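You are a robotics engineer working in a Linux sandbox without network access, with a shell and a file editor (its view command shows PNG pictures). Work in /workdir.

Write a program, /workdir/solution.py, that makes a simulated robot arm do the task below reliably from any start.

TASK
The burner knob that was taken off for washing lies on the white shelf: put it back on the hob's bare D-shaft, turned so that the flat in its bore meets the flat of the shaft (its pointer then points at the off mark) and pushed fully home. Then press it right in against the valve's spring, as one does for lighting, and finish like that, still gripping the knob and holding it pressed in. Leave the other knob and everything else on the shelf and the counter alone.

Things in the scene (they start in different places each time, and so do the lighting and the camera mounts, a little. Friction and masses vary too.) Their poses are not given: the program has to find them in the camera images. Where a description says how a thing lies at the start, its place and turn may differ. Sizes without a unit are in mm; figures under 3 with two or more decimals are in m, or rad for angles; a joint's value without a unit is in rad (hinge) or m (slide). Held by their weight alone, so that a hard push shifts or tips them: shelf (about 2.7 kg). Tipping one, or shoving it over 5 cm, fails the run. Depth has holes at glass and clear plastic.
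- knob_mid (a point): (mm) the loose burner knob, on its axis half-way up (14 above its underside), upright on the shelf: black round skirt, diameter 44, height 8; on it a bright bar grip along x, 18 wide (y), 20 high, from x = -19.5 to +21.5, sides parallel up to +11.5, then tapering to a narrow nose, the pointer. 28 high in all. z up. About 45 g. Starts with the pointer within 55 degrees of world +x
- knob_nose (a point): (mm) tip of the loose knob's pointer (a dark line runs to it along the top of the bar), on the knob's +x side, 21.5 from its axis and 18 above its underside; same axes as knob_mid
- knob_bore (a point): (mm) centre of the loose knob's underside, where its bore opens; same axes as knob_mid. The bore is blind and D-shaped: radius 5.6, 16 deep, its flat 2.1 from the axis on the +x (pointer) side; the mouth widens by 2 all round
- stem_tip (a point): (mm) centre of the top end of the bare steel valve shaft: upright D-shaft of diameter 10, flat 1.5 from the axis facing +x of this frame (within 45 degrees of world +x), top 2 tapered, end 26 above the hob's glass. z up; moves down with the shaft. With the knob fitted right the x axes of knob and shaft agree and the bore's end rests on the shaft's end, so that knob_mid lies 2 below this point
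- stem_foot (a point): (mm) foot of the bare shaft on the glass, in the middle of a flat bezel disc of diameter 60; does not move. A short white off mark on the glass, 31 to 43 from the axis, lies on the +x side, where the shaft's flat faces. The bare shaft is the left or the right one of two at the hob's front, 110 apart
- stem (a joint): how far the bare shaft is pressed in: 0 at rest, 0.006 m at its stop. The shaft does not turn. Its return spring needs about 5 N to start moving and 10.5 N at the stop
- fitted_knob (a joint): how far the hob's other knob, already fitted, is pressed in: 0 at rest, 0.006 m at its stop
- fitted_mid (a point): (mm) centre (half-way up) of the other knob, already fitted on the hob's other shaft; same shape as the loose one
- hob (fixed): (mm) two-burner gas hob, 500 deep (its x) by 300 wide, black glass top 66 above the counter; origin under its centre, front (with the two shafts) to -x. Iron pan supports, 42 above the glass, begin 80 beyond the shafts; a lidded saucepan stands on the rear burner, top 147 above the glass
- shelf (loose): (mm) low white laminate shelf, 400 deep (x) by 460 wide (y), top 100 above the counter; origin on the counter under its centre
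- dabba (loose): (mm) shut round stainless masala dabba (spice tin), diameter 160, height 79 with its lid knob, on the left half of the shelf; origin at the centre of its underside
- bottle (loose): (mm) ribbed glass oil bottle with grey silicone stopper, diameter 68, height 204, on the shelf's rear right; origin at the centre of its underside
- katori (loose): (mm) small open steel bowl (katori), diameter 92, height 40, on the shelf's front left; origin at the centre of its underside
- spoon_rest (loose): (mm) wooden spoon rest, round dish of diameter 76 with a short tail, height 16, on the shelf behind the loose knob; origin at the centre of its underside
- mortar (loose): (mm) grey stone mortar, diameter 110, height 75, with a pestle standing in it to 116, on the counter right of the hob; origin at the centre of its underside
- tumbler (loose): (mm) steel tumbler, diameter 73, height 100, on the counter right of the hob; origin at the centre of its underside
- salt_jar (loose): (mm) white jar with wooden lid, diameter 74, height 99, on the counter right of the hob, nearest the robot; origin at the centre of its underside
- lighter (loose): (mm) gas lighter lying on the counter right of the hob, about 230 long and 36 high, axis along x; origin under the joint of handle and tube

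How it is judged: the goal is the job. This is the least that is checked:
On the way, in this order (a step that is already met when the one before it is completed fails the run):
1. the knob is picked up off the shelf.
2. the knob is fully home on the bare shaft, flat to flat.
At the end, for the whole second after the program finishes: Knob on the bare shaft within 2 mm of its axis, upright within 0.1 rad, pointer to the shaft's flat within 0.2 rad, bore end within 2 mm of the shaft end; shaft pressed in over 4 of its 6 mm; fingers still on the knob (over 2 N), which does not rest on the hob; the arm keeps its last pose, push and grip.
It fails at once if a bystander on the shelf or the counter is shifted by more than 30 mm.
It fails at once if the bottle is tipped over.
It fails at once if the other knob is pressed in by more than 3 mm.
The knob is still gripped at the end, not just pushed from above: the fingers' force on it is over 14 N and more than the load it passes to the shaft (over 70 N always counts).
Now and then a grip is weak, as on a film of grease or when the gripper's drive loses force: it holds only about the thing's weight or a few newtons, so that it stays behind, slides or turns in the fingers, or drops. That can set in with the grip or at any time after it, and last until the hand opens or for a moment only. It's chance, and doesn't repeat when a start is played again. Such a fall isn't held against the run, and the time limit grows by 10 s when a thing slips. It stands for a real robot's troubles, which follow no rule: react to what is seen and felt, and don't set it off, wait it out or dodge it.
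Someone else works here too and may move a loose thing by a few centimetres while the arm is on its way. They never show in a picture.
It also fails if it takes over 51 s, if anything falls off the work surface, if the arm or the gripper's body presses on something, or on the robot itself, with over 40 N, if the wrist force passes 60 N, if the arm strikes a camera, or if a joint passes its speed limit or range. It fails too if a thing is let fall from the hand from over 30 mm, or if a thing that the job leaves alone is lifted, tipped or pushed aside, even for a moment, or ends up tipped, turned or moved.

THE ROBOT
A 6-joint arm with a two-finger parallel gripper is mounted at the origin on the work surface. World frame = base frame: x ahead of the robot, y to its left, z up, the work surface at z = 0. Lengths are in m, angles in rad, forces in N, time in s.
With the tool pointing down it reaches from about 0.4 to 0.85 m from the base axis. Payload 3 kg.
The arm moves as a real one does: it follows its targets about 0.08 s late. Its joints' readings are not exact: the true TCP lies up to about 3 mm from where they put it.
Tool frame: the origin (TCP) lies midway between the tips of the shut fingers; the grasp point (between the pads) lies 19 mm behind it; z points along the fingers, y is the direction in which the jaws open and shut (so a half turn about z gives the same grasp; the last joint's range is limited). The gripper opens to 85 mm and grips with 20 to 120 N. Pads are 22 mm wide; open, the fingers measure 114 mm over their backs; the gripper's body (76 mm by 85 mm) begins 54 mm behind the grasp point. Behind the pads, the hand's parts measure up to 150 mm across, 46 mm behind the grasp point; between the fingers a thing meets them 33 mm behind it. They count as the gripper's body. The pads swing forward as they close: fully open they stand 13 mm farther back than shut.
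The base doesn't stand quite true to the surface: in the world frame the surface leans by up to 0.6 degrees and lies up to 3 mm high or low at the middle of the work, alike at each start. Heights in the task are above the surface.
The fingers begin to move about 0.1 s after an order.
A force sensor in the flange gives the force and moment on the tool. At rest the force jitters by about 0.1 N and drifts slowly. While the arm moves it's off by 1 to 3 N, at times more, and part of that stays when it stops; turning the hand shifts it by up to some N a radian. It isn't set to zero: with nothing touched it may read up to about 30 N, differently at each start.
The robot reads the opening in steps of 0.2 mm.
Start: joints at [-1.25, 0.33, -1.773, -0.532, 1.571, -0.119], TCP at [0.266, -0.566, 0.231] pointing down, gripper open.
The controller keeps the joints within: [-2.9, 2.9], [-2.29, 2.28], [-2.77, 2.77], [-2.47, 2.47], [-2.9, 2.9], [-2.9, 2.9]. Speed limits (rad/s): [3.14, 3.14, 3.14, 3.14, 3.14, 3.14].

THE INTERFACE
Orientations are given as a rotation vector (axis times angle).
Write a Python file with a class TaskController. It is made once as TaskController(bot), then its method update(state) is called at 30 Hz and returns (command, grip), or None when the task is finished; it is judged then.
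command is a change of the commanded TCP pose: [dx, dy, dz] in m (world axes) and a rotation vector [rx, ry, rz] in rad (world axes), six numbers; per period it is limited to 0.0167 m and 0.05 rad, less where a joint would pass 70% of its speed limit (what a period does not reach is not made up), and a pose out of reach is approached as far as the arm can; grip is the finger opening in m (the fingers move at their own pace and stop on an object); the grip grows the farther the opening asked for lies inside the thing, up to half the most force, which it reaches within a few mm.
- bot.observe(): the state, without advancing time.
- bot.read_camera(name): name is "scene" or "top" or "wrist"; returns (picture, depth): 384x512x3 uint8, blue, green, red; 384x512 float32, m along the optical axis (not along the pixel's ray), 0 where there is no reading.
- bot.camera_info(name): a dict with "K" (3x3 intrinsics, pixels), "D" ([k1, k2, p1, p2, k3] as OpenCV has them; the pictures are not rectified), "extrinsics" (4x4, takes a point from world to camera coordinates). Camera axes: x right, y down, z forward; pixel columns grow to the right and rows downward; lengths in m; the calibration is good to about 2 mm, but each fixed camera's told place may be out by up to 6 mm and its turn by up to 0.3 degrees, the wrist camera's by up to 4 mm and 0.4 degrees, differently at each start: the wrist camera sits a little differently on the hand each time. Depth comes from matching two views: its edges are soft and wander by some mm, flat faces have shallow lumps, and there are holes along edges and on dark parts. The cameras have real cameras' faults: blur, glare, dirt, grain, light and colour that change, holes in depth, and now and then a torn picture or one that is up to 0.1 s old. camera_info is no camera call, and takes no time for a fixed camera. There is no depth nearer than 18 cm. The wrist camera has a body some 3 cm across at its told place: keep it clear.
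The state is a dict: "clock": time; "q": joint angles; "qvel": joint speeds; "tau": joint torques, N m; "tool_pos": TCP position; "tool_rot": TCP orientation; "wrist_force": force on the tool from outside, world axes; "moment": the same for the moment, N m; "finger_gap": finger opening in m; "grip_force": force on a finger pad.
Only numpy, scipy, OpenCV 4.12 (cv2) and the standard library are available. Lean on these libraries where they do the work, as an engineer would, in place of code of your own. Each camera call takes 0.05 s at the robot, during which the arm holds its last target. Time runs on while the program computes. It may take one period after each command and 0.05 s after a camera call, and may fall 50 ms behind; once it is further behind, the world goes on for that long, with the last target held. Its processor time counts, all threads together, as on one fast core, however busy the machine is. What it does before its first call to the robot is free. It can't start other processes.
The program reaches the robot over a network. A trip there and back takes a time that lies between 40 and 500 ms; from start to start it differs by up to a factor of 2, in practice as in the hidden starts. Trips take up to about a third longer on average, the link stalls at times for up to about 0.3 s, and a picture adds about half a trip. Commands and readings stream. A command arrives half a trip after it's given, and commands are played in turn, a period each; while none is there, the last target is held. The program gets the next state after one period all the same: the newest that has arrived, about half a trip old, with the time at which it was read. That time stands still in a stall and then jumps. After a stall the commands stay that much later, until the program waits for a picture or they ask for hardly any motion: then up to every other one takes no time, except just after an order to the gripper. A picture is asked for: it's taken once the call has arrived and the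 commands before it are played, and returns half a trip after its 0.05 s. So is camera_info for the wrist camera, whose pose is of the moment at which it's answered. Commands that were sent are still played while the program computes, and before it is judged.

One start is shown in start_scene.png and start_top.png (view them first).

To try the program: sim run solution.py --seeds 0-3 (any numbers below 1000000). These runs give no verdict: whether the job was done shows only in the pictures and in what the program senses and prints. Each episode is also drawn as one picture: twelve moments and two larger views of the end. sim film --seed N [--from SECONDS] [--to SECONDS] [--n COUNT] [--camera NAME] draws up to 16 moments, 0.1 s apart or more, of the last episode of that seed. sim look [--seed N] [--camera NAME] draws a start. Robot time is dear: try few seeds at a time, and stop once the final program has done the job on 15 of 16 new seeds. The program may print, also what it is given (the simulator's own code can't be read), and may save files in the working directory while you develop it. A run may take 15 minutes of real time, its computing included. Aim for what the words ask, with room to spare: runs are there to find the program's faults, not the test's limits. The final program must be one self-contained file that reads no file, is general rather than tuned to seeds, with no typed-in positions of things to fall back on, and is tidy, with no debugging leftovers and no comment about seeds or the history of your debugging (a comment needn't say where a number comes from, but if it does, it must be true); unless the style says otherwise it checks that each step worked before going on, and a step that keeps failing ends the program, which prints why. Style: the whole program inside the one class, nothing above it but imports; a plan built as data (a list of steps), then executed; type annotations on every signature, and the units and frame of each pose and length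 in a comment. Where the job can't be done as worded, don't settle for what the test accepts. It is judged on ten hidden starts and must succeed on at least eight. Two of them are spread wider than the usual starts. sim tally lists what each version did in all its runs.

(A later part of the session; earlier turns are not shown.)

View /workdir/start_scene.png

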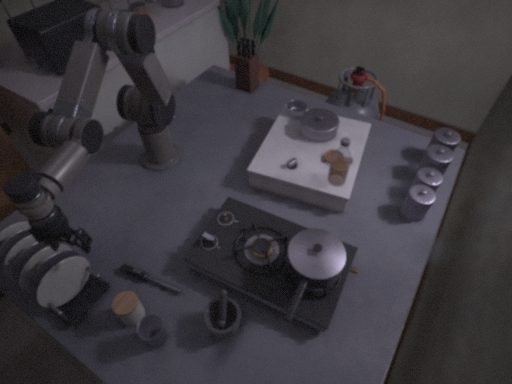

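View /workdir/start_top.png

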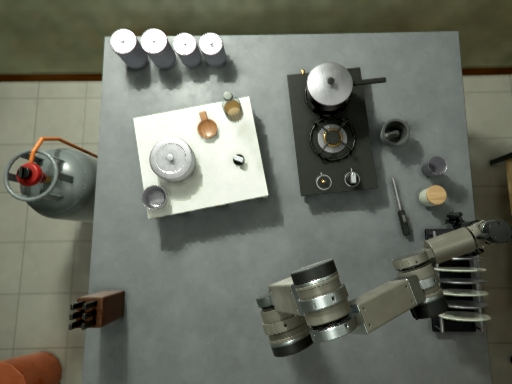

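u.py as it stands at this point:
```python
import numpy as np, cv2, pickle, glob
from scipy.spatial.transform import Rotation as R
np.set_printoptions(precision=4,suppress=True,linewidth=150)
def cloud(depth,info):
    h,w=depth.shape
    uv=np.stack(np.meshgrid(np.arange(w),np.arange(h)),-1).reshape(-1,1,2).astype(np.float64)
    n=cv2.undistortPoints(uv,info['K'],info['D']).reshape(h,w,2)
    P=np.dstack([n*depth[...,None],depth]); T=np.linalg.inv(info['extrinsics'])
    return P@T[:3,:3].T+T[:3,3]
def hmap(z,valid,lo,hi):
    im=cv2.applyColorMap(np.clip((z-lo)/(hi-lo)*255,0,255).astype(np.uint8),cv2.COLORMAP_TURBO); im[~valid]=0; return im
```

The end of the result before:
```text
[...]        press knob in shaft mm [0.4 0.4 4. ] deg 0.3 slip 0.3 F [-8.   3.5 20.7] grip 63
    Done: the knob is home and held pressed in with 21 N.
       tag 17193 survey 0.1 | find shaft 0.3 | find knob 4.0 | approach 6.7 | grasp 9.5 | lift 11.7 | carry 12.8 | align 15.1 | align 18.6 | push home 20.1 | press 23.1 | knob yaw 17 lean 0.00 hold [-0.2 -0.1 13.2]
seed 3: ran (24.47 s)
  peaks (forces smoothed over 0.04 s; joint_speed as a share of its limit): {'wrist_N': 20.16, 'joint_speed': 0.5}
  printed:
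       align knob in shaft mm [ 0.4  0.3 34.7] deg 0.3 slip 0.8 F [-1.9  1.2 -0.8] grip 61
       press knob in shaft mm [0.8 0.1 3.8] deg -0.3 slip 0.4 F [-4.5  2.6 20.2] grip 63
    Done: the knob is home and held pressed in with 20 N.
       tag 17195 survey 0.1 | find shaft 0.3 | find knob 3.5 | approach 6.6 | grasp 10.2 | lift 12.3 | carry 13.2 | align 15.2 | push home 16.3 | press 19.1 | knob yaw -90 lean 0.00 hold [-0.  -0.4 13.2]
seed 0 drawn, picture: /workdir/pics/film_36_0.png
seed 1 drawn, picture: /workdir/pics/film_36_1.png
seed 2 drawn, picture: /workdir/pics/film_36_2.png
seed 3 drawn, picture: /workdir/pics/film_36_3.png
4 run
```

```bash
cd /workdir; cat > lg.py <<'E'
from u import *
import sys
sh,log=pickle.load(open('data/r_%s.pkl'%sys.argv[1],'rb')); a,b=float(sys.argv[2]),float(sys.argv[3]); n=int(sys.argv[4]) if len(sys.argv)>4 else 3
L=[l for l in log if a<l[0]['clock']<b]; p0=L[0][1]; f0=L[0][0]['wrist_force']
for st,p,cur in L[::n]: print('%.2f %-9s'%(st['clock'],cur),((p-p0)*1e3).round(1),((st['tool_pos']-p0)*1e3).round(1),(st['wrist_force']-f0).round(1),'%.1f %.1f'%(st['grip_force'],st['finger_gap']*1e3),'%.3f'%abs(st['qvel']).max())
E
cat > im.py <<'E'
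from u import *
import sys
sh,log=pickle.load(open('data/r_%s.pkl'%sys.argv[1],'rb')); T=[]
for s in sh:
    im=s['im'].copy(); cv2.putText(im,'%s %.1f'%(s['tag'],s['st']['clock']),(5,20),0,.7,(0,255,255),2); T.append(im[:,:])
T=T[int(sys.argv[2]):int(sys.argv[3])] if len(sys.argv)>2 else T
while len(T)%4: T.append(0*T[0])
cv2.imwrite('v.png',np.vstack([np.hstack(T[i:i+4]) for i in range(0,len(T),4)]))
E
python3 lg.py 17194 12 23.5; echo; python3 lg.py 17193 16 20.3 2; echo;python3 lg.py 17188 18.5 24; python3 im.py 17194 4 16
```

View /workdir/v.png

```text
12.02 grasp     [0. 0. 0.] [ 0.4 -0.6  0.5] [0. 0. 0.] 0.0 38.0 0.002
12.12 grasp     [0. 0. 0.] [ 0.4 -0.6  0.5] [-0.1 -0.   0. ] 0.0 38.0 0.002
12.22 grasp     [0. 0. 0.] [ 0.4 -0.6  0.5] [ 0.2  0.1 -0.1] 0.0 38.0 0.002
12.32 grasp     [0. 0. 0.] [ 0.3 -0.6  0.5] [-0.1  0.1 -0.2] 0.0 34.5 0.002
12.41 grasp     [0. 0. 0.] [ 0.4 -0.6  0.5] [-0.3 -0.2  0.1] 0.0 20.9 0.003
12.52 grasp     [0. 0. 0.] [ 0.6 -0.5  0.7] [-0.5  0.2  3.6] 61.4 16.4 0.003
12.92 lift      [0.  0.  1.7] [ 0.6 -0.5  0.7] [-0.8  0.   4. ] 61.4 16.4 0.003
13.01 lift      [0.  0.  8.6] [ 0.6 -0.5  0.7] [-0.6 -0.1  3.6] 61.4 16.4 0.004
13.12 lift      [ 0.   0.  16.3] [ 0.6 -0.5  0.7] [-0.2  0.   3.7] 61.4 16.4 0.004
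13.21 lift      [ 0.  0. 20.] [-1.5 -1.3  1.9] [ 0.   0.5 -0.6] 60.9 16.4 0.261
13.32 lift      [ 0.  0. 20.] [-2.8 -1.9  9.5] [ 0.3  1.2 -1.3] 60.9 16.4 0.224
13.41 lift      [ 0.  0. 20.] [-1.5 -1.3 16.6] [-0.3 -0.3 -0.8] 60.9 16.4 0.084
13.52 lift      [ 0.  0. 20.] [-0.7 -1.  18.8] [-0.2  0.8 -0.8] 60.9 16.4 0.013
13.92 carry     [ 0.   0.  20.4] [ 0.2 -0.6 20.3] [-0.3  0.7 -1.2] 60.9 16.4 0.004
14.03 carry     [ 0.   0.  24.6] [ 0.3 -0.6 20.4] [ 0.2  0.2 -1.6] 60.9 16.4 0.003
14.12 carry     [ 0.   0.  28.7] [ 0.1 -0.3 20.7] [ 0.1  0.7 -1.7] 60.9 16.4 0.040
14.22 carry     [-0.1 -1.4 29.1] [-0.1 -0.  23.7] [-0.2  0.4 -0.7] 60.9 16.4 0.142
14.32 carry     [-0.4 -8.5 29.1] [ 0.1  0.1 28.5] [-0.6  0.5 -0.4] 60.9 16.4 0.097
14.42 carry     [ -1.  -20.8  29.1] [ 0.2  0.1 30.3] [-0.8  0.2 -2. ] 60.9 16.4 0.030
14.52 carry     [ -1.9 -37.8  29.1] [ 0.2 -1.3 32.3] [-0.5  2.3 -0.2] 60.9 16.4 0.131
14.62 carry     [ -2.9 -58.7  29.1] [ -1.7 -12.2  30.5] [-0.1  1.9 -1.3] 60.9 16.4 0.238
14.72 carry     [ -4.1 -82.7  29.1] [ -2.  -28.2  30.3] [-0.2  0.6 -0.5] 60.9 16.4 0.317
14.82 carry     [  -5.5 -109.3   29.1] [ -2.7 -48.4  30. ] [ 0.3  0.1 -1.2] 60.9 16.4 0.349
14.92 carry     [  -6.9 -137.6   29.1] [ -3.7 -71.4  30. ] [ 0.5  0.7 -0.8] 60.9 16.4 0.413
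15.03 carry     [  -8.4 -167.    29.1] [ -4.9 -99.3  30.1] [ 0.9 -1.6 -0.9] 60.9 16.4 0.469
15.12 carry     [  -9.9 -196.7   29.1] [  -6.2 -127.    30.1] [ 0.6 -0.7 -1. ] 60.9 16.4 0.512
15.22 carry     [ -11.3 -226.    29.1] [  -7.5 -153.7   30.1] [-0.  -0.8 -2.4] 60.9 16.4 0.540
15.32 carry     [ -12.8 -254.4   29.1] [  -9.  -185.8   30.1] [ 1.7 -1.5 -2.2] 60.9 16.4 0.561
15.42 carry     [ -14.1 -280.9   29.1] [ -10.3 -212.9   30.1] [ 2.5 -2.5  0.6] 60.9 16.4 0.562
15.53 carry     [ -15.3 -304.9   29.1] [ -11.8 -244.    30.1] [ 0.8 -0.9 -0.4] 61.0 16.4 0.548
15.62 carry     [ -16.3 -325.8   29.1] [ -13.1 -271.2   30.1] [ 0.7 -2.3 -1.3] 61.0 16.4 0.514
15.72 carry     [ -17.2 -342.8   29.1] [ -14.4 -296.2   30.2] [ 1.7 -2.6 -1.9] 61.0 16.4 0.462
15.82 carry     [ -17.8 -355.2   29.1] [ -15.4 -316.6   30.2] [ 1.8 -3.1 -2.4] 61.0 16.4 0.402
15.93 carry     [ -18.2 -362.2   29.1] [ -16.6 -336.8   30.2] [ 2.5 -3.1 -0.8] 61.0 16.4 0.316
16.02 align     [ -18.2 -363.6   28.6] [ -17.9 -350.7   30.1] [ 1.6 -3.5 -0.7] 61.0 16.4 0.226
16.12 align     [ -18.2 -363.6   22.3] [ -18.9 -359.7   30.1] [ 1.8 -4.3 -1.5] 61.0 16.4 0.124
16.22 align     [ -18.2 -363.6   12.6] [ -19.3 -363.    30.2] [ 1.4 -3.8 -1.8] 61.0 16.4 0.039
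16.32 align     [ -18.2 -363.6    4.5] [ -16.8 -364.1   28.4] [ 2.3 -2.9  0. ] 60.9 16.4 0.294
16.43 align     [ -18.2 -363.6    2.6] [ -15.5 -364.4   20.3] [ 2.6 -4.  -0.4] 60.9 16.4 0.375
16.52 align     [ -18.2 -363.6    2.6] [ -15.6 -364.4   11.1] [ 1.8 -3.6 -1.7] 60.9 16.4 0.285
16.62 align     [ -18.2 -363.6    2.6] [ -16.3 -364.2    5.9] [ 2.2 -3.4 -0.9] 60.9 16.4 0.050
16.72 align     [ -18.2 -363.6    2.6] [ -16.9 -364.     4.8] [ 2.  -3.2 -0.4] 60.9 16.4 0.010
16.82 align     [ -18.2 -363.6    2.6] [ -17.3 -363.9    4.2] [ 1.7 -3.5 -0.3] 60.9 16.4 0.007
17.22 align     [ -18.3 -363.5    2.3] [ -18.  -363.7    3.3] [ 2.  -3.6 -0.4] 64.5 16.0 0.002
17.32 align     [ -18.3 -363.3    1.5] [ -18.  -363.7    3.2] [ 1.9 -3.4 -0.6] 64.5 16.0 0.003
17.43 push home [ -18.3 -363.3    0.8] [ -18.1 -363.7    2.9] [ 2.  -3.6 -1. ] 64.5 16.0 0.013
17.52 push home [ -18.3 -363.3   -0.1] [ -18.1 -363.7    2.4] [ 2.5 -3.6 -0.3] 64.5 16.0 0.026
17.62 push home [ -18.3 -363.3   -1. ] [ -18.1 -363.7    1.7] [ 1.9 -3.3 -0.3] 64.5 16.0 0.035
17.72 push home [ -18.3 -363.3   -1.9] [ -18.2 -363.7    0.9] [ 2.4 -3.1 -0.8] 64.5 16.0 0.034
17.82 push home [ -18.3 -363.3   -2.8] [ -18.2 -363.7   -0. ] [ 2.1 -3.3 -0.8] 64.5 16.0 0.037
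17.92 push home [ -18.3 -363.3   -3.7] [ -18.2 -363.7   -1. ] [ 2.7 -3.1 -0.5] 64.5 16.0 0.037
18.02 push home [ -18.3 -363.3   -4.6] [ -18.2 -363.7   -1.9] [ 2.  -3.3 -0.5] 64.5 16.0 0.035
18.12 push home [ -18.3 -363.3   -5.5] [ -18.2 -363.7   -2.8] [ 2.6 -3.7 -0.4] 64.5 16.0 0.034
18.22 push home [ -18.3 -363.3   -6.4] [ -18.2 -363.7   -3.7] [ 2.4 -3.7  0. ] 64.5 16.0 0.037
18.32 push home [ -18.3 -363.3   -7.3] [ -18.2 -363.7   -4.6] [ 2.3 -3.7 -0.3] 64.5 16.0 0.038
18.43 push home [ -18.3 -363.3   -8.2] [ -18.2 -363.7   -5.5] [ 1.9 -3.6 -0.2] 64.5 16.0 0.036
18.52 push home [ -18.3 -363.3   -9.1] [ -18.2 -363.7   -6.4] [ 2.  -3.6 -0.2] 64.5 16.0 0.034
18.62 push home [ -18.3 -363.3  -10. ] [ -18.2 -363.7   -7.3] [ 2.5 -3.3 -0.7] 64.5 16.0 0.034
18.72 push home [ -18.3 -363.3  -10.9] [ -18.2 -363.7   -8.2] [ 2.4 -3.8 -0.5] 64.5 16.0 0.035
18.82 push home [ -18.3 -363.3  -11.8] [ -18.2 -363.7   -9.1] [ 2.2 -3.9 -0.7] 64.5 16.0 0.032
18.93 push home [ -18.3 -363.3  -12.7] [ -18.2 -363.7  -10. ] [ 2.5 -3.8 -0.4] 64.5 16.0 0.037
19.02 push home [ -18.3 -363.3  -13.6] [ -18.2 -363.7  -10.9] [ 2.1 -4.  -0.2] 64.5 16.0 0.035
19.12 push home [ -18.3 -363.3  -14.5] [ -18.2 -363.7  -11.8] [ 2.  -4.  -0.9] 64.5 16.0 0.034
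19.22 push home [ -18.3 -363.3  -15.4] [ -18.2 -363.7  -12.7] [ 2.4 -4.2 -0.5] 64.5 16.0 0.030
19.32 push home [ -18.3 -363.3  -16.3] [ -18.2 -363.7  -13.6] [ 2.8 -4.  -0.6] 64.5 16.0 0.036
19.42 push home [ -18.3 -363.3  -17.2] [ -18.2 -363.7  -14.5] [ 2.6 -3.9 -0.8] 64.5 16.0 0.035
19.52 push home [ -18.3 -363.3  -18.1] [ -18.2 -363.7  -15.4] [ 2.4 -4.  -0.5] 64.5 16.0 0.033
19.62 push home [ -18.3 -363.3  -19. ] [ -18.1 -363.7  -16.3] [ 1.3 -3.8  4. ] 65.1 16.0 0.045
19.73 push home [ -18.3 -363.3  -19.9] [ -17.8 -363.8  -16.8] [-0.2 -2.7  4.5] 65.2 16.0 0.031
19.82 push home [ -18.4 -363.2  -20.8] [ -17.8 -363.8  -17.7] [ 2.4 -3.4  5.3] 65.3 16.0 0.042
19.93 push home [ -18.4 -363.2  -21.7] [ -17.8 -363.8  -18.6] [ 1.7 -3.3  5.5] 65.3 16.0 0.038
20.02 push home [ -18.4 -363.2  -22.6] [ -17.8 -363.8  -19.4] [ 1.4 -3.1  6.6] 65.4 16.0 0.036
20.12 push home [ -18.4 -363.2  -23.5] [ -17.8 -363.8  -20.2] [ 0.8 -2.9  7.6] 65.5 16.0 0.034
20.22 press     [ -18.4 -363.2  -23.8] [ -17.8 -363.8  -21.1] [ 0.3 -2.7  8.5] 65.6 16.0 0.035
20.32 press     [ -18.4 -363.2  -23.9] [ -17.8 -363.8  -22. ] [-0.1 -3.   9.2] 65.7 16.0 0.038
20.43 press     [ -18.4 -363.2  -24. ] [ -17.6 -363.8  -22.4] [-2.5 -1.4 13.5] 66.3 16.0 0.007
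20.52 press     [ -18.4 -363.2  -24. ] [ -17.6 -363.8  -22.4] [-3.8 -1.2 14. ] 66.4 16.0 0.004
20.62 press     [ -18.4 -363.2  -24. ] [ -17.5 -363.8  -22.5] [-4.7 -0.7 15.4] 66.6 16.0 0.004
21.02 align     [ -18.4 -363.2  -23.9] [ -17.5 -363.8  -22.5] [-4.8 -0.8 15.8] 66.6 16.0 0.003
21.12 align     [ -18.4 -363.2  -22.1] [ -17.5 -363.8  -22.5] [-4.8 -0.7 15.7] 66.6 16.0 0.002
21.22 align     [ -18.4 -363.2  -18.6] [ -17.5 -363.8  -22.5] [-4.7 -0.6 16.2] 66.6 16.0 0.002
21.32 align     [ -18.4 -363.2  -14.2] [ -17.5 -363.8  -22.5] [-4.8 -0.6 15.9] 66.6 16.0 0.004
21.43 align     [ -18.4 -363.2   -9.3] [ -17.9 -363.7  -21.3] [ 4.2 -3.9  8.3] 65.7 16.0 0.128
21.52 align     [ -18.4 -363.2   -4.6] [ -19.1 -363.4  -18.3] [10.7 -5.4  4.9] 65.3 16.0 0.161
21.62 align     [ -18.4 -363.2   -0.8] [ -19.8 -362.8  -14.5] [30.3 -1.6 -6.7] 64.0 16.0 0.183
21.72 align     [ -18.4 -363.2    1.7] [ -19.8 -362.7   -9.9] [27.7 -3.2 -5.7] 63.9 16.0 0.184
21.82 align     [ -18.4 -363.2    2.2] [ -20.  -362.7   -5.6] [25.3 -2.9 -4.8] 64.0 16.0 0.145
21.93 align     [ -18.1 -363.3    2.2] [ -20.4 -362.6   -2.9] [15.  -4.6 -0. ] 64.8 16.0 0.096
22.02 align     [ -18.  -363.4    2.2] [ -20.9 -362.5   -2.2] [ 7.8 -4.7  3.7] 65.2 16.0 0.015
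22.12 align     [ -18.  -363.4    2.2] [ -21.  -362.5   -2.2] [ 9.  -4.9  3.7] 65.2 16.0 0.003
22.22 align     [ -18.  -363.4    2.2] [ -20.7 -362.5   -2.1] [ 6.4 -2.9  3.9] 65.2 16.0 0.024
22.32 align     [ -18.  -363.4    2.2] [ -20.4 -362.6   -1.6] [ 4.6 -4.2 -0.2] 64.7 16.0 0.043
22.43 align     [ -18.  -363.4    2.2] [ -20.  -362.8   -0.5] [ 2.3 -3.8 -1.6] 64.6 16.0 0.022
22.52 align     [ -18.  -363.4    2.2] [ -19.1 -363.     0.7] [ 2.  -4.  -0.8] 64.6 16.0 0.017
22.62 align     [ -18.  -363.4    2.2] [ -18.6 -363.2    1.6] [ 2.2 -3.3 -0.7] 64.6 16.0 0.010
23.02 set down  [ -18.  -363.4    5.3] [ -17.9 -363.4    2.6] [ 1.9 -3.4 -0.8] 64.6 16.0 0.005
23.12 set down  [ -18.  -363.4   11.1] [ -17.8 -363.4    2.7] [ 2.3 -3.3 -1. ] 64.6 16.0 0.007
23.23 set down  [ -18.  -363.4   14.2] [ -17.9 -363.4    4.4] [ 2.9 -3.6 -1.7] 64.6 16.0 0.152
23.32 set down  [ -18.5 -359.4   14.2] [ -17.9 -363.4    9.2] [ 1.9 -3.7 -0.9] 64.6 16.0 0.224
23.43 set down  [ -19.9 -349.3   14.2] [ -17.6 -363.4   14.3] [ 2.4 -3.3 -0.7] 64.6 16.0 0.086

16.19 align     [0. 0. 0.] [ 0.3 -0.6  0.7] [0. 0. 0.] 60.6 16.5 0.003
16.26 align     [-0.3  0.7 -0.3] [ 0.3 -0.5  0.7] [-0.  -0.1 -0.5] 60.6 16.5 0.021
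16.32 align     [-0.5  1.5 -0.6] [ 0.2 -0.5  0.7] [ 0.3 -0.1 -0. ] 60.6 16.5 0.005
16.38 align     [-0.6  1.6 -0.7] [ 0.1 -0.5  0.6] [-0.2 -0.3  0.1] 60.6 16.5 0.027
16.45 align     [-0.6  1.6 -0.7] [-0.2 -0.4  0.4] [ 0.  -0.2 -0.4] 60.6 16.5 0.046
16.52 align     [-0.6  1.6 -0.7] [-0.5 -0.2  0.2] [ 0.2 -0.4 -0.3] 60.6 16.5 0.018
16.59 align     [-0.6  1.6 -0.7] [-0.6 -0.2  0.2] [ 0.3 -0.3 -0.1] 60.6 16.5 0.004
16.90 align     [-0.5  1.7 -0.7] [-0.7 -0.2 -0.3] [-0.  -0.4  0.1] 60.6 16.5 0.005
16.97 align     [-0.3  2.2 -0.7] [-0.8 -0.  -0.4] [ 0.4 -0.6 -0.3] 60.6 16.5 0.015
17.03 align     [-0.1  2.8 -0.7] [-0.7  0.5 -0.4] [ 0.5 -0.7 -1.1] 60.6 16.5 0.017
17.11 align     [-0.1  2.9 -0.7] [-0.6  1.1 -0.4] [-0.1 -0.2 -0.7] 60.6 16.5 0.022
17.17 align     [-0.1  2.9 -0.7] [-0.5  1.8 -0.5] [-0.8 -0.5 -0.4] 60.6 16.5 0.026
17.24 align     [-0.1  2.9 -0.7] [-0.3  2.5 -0.6] [-0.2 -0.2 -0.6] 60.6 16.5 0.014
17.30 align     [-0.1  2.9 -0.7] [-0.3  2.8 -0.6] [-0.3 -0.3 -0.6] 60.6 16.5 0.004
17.61 align     [-0.   2.5 -0.5] [-0.3  2.9 -0.6] [-0.4 -0.4 -0.7] 60.6 16.5 0.004
17.68 align     [ 0.1  1.6 -0.2] [-0.3  2.9 -0.6] [-0.3 -0.4 -1. ] 60.6 16.5 0.002
17.75 align     [0.1 1.2 0. ] [-0.3  2.9 -0.6] [-0.4 -0.3 -0.8] 60.6 16.5 0.004
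17.82 align     [0.1 1.2 0. ] [-0.3  2.9 -0.6] [ 0.2 -0.7 -0.9] 60.6 16.5 0.002
18.12 align     [0.1 1.  0.1] [-0.3  2.9 -0.6] [ 0.1 -0.6 -0.7] 60.6 16.5 0.002
18.19 align     [0.2 0.3 0.4] [-0.3  2.9 -0.6] [ 0.1 -0.6 -0.8] 60.6 16.5 0.002
18.25 align     [ 0.3 -0.4  0.7] [-0.3  2.9 -0.6] [-0.2 -0.4 -0.4] 60.6 16.5 0.003
18.32 align     [ 0.3 -0.6  0.8] [-0.3  2.9 -0.8] [ 0.   0.4 -0.5] 60.6 16.5 0.036
18.39 align     [ 0.3 -0.6  0.8] [-0.1  1.9 -0.6] [-0.3 -0.3 -0.9] 60.6 16.5 0.032
18.46 align     [ 0.3 -0.6  0.8] [-0.   0.9 -0.5] [-0.  -0.2 -0.4] 60.6 16.5 0.021
18.52 align     [ 0.3 -0.6  0.8] [-0.   0.4 -0.4] [-0.4  0.3 -1. ] 60.6 16.5 0.008
18.59 align     [ 0.3 -0.4  0.7] [-0.   0.  -0.4] [-0.1  0.  -1.3] 60.6 16.5 0.009
18.66 align     [0.1 0.3 0.5] [ 0.1 -0.2  0.1] [-0.3 -0.  -0.6] 60.6 16.5 0.016
18.73 align     [-0.1  1.   0.2] [ 0.1 -0.4  0.5] [ 0.   0.  -0.4] 60.6 16.5 0.008
18.79 align     [-0.1  1.1  0.2] [ 0.2 -0.4  0.7] [-0.3  0.1 -0.3] 60.6 16.5 0.004
18.86 align     [-0.1  1.1  0.2] [ 0.2 -0.4  0.8] [-0.2  0.1 -0.5] 60.6 16.5 0.003
19.27 align     [-0.2  1.5  0. ] [ 0.2 -0.4  0.8] [-0.3 -0.4 -0.8] 60.6 16.5 0.032
19.34 align     [-0.3  2.2 -0.3] [ 0.2 -0.4  0.8] [ 0.  -0.2 -0.6] 60.6 16.5 0.002
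19.41 align     [-0.4  2.6 -0.4] [ 0.2 -0.4  0.8] [-0.3 -0.  -0.8] 60.6 16.5 0.003
19.47 align     [-0.4  2.6 -0.4] [ 0.5 -0.5  1.1] [ 0.1  0.1 -0.3] 60.6 16.5 0.047
19.53 align     [-0.4  2.6 -0.4] [ 1.1 -0.1  1.6] [ 0.3 -0.2 -0.7] 60.6 16.5 0.032
19.60 align     [-0.4  2.6 -0.4] [0.7 0.7 1.3] [-0.6 -0.2 -0.7] 60.6 16.5 0.021
19.68 align     [-0.4  2.6 -0.4] [0.4 1.3 0.9] [-0.5 -0.4 -0.7] 60.6 16.5 0.009
19.98 align     [-0.4  2.6 -0.5] [0.  2.2 0.6] [-0.3 -0.2 -0.7] 60.6 16.5 0.003
20.06 align     [-0.5  2.2 -0.7] [-0.   2.3  0.5] [-0.1 -0.3 -0.6] 60.6 16.5 0.002
20.12 align     [-0.6  1.9 -0.9] [-0.   2.3  0.5] [-0.  -0.4 -0.9] 60.6 16.5 0.002
20.19 push home [-0.6  1.8 -1.3] [-0.   2.3  0.5] [-0.1 -0.2 -0.8] 60.6 16.5 0.009
20.26 push home [-0.6  1.8 -1.9] [0.  2.3 0.6] [-0.2 -0.6 -0.5] 60.6 16.5 0.016

18.52 push home [0. 0. 0.] [ 0.2 -0.2  2.8] [0. 0. 0.] 60.5 16.4 0.034
18.62 push home [ 0.   0.  -0.9] [ 0.2 -0.2  1.9] [-0.2  0.5 -1. ] 60.5 16.4 0.029
18.73 push home [ 0.   0.  -1.8] [ 0.2 -0.2  1. ] [-0.2  0.5 -0.4] 60.5 16.4 0.030
18.82 push home [ 0.   0.  -2.7] [ 0.2 -0.2  0.1] [-0.   0.6 -0.5] 60.5 16.4 0.032
18.93 push home [ 0.   0.  -3.6] [ 0.2 -0.2 -0.8] [-0.2  0.2  1.7] 60.8 16.4 0.038
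19.02 press     [ 0.   0.  -3.8] [ 0.6 -0.3 -1.3] [-0.8  0.2  4.4] 61.1 16.4 0.025
19.12 press     [ 0.  0. -4.] [ 0.7 -0.4 -2. ] [-0.9  0.2  5.6] 61.2 16.4 0.034
19.23 press     [ 0.   0.  -4.2] [ 0.9 -0.4 -2.6] [-0.9  0.7  6.1] 61.2 16.4 0.013
19.32 press     [ 0.   0.  -4.4] [ 0.9 -0.4 -2.7] [-1.1  1.   5.6] 61.2 16.4 0.007
19.43 press     [-0.   0.  -4.6] [ 1.  -0.5 -2.9] [-1.3  0.9  6. ] 61.2 16.4 0.010
19.52 press     [-0.   0.  -4.8] [ 1.  -0.5 -3.1] [-1.6  0.6  6.1] 61.3 16.4 0.006
19.62 press     [-0.  0. -5.] [ 0.8 -0.4 -3.3] [1.6 0.3 6.3] 61.3 16.4 0.006
19.73 press     [-0.   0.  -5.2] [ 0.8 -0.4 -3.5] [1.3 0.1 6.8] 61.3 16.4 0.006
19.82 press     [-0.   0.  -5.4] [ 0.8 -0.4 -3.7] [1.  0.1 6.8] 61.3 16.4 0.008
19.93 press     [-0.   0.  -5.6] [ 0.8 -0.4 -3.9] [ 1.2 -0.   7.1] 61.4 16.4 0.008
20.02 press     [-0.   0.  -5.8] [ 0.8 -0.4 -4.1] [0.9 0.2 7.4] 61.4 16.4 0.008
20.12 press     [-0.  0. -6.] [ 0.8 -0.4 -4.3] [0.7 0.2 7.5] 61.4 16.4 0.006
20.23 press     [-0.   0.  -6.2] [ 0.8 -0.4 -4.5] [0.6 0.3 7.5] 61.4 16.4 0.008
20.32 press     [-0.   0.  -6.4] [ 0.8 -0.4 -4.6] [0.8 0.3 7.7] 61.4 16.4 0.010
20.43 press     [-0.   0.  -6.6] [ 0.8 -0.4 -4.8] [ 0.5 -0.2  7.5] 61.5 16.4 0.008
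20.52 press     [-0.   0.  -6.8] [ 0.9 -0.4 -5. ] [0.6 0.  8.2] 61.5 16.4 0.004
20.62 press     [-0.  0. -7.] [ 0.9 -0.4 -5.2] [0.4 0.3 8. ] 61.5 16.4 0.006
20.73 press     [-0.   0.  -7.2] [ 0.9 -0.4 -5.4] [-0.   0.3  8.2] 61.5 16.4 0.010
20.82 press     [-0.   0.  -7.4] [ 0.9 -0.4 -5.6] [-0.  -0.2  8.7] 61.5 16.4 0.007
20.93 press     [-0.   0.  -7.6] [ 0.9 -0.4 -5.8] [-0.3  0.2  8.5] 61.6 16.4 0.008
21.02 press     [-0.   0.  -7.8] [ 0.9 -0.4 -6. ] [-0.4  0.4  8.9] 61.6 16.4 0.003
21.12 press     [-0.  0. -8.] [ 0.9 -0.4 -6.2] [-0.5  0.1  9.1] 61.6 16.4 0.007
21.23 press     [-0.   0.  -8.2] [ 0.9 -0.4 -6.4] [-0.1 -0.1  9.2] 61.6 16.4 0.008
21.32 press     [-0.   0.  -8.4] [ 0.9 -0.4 -6.6] [-0.4 -0.   9.2] 61.6 16.4 0.009
21.43 press     [-0.   0.  -8.6] [ 0.9 -0.4 -6.8] [-0.6  0.5  9.7] 61.7 16.4 0.010
21.52 press     [-0.   0.  -8.8] [ 0.9 -0.4 -6.9] [-1.2  0.8 10.8] 61.8 16.4 0.007
21.62 press     [-0.  0. -9.] [ 1.  -0.5 -7. ] [-3.   1.1 13.3] 62.1 16.4 0.009
21.73 press     [-0.  0. -9.] [ 1.1 -0.5 -7. ] [-4.2  1.4 16. ] 62.5 16.4 0.009
21.82 press     [-0.  0. -9.] [ 1.2 -0.5 -7.1] [-6.4  1.9 17.8] 62.7 16.4 0.002
21.93 press     [-0.  0. -9.] [ 1.2 -0.5 -7.1] [-6.8  2.1 17.8] 62.7 16.4 0.003
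22.24 press     [-0.  0. -9.] [ 1.2 -0.5 -7.1] [-6.7  2.2 17.7] 62.7 16.4 0.002
```

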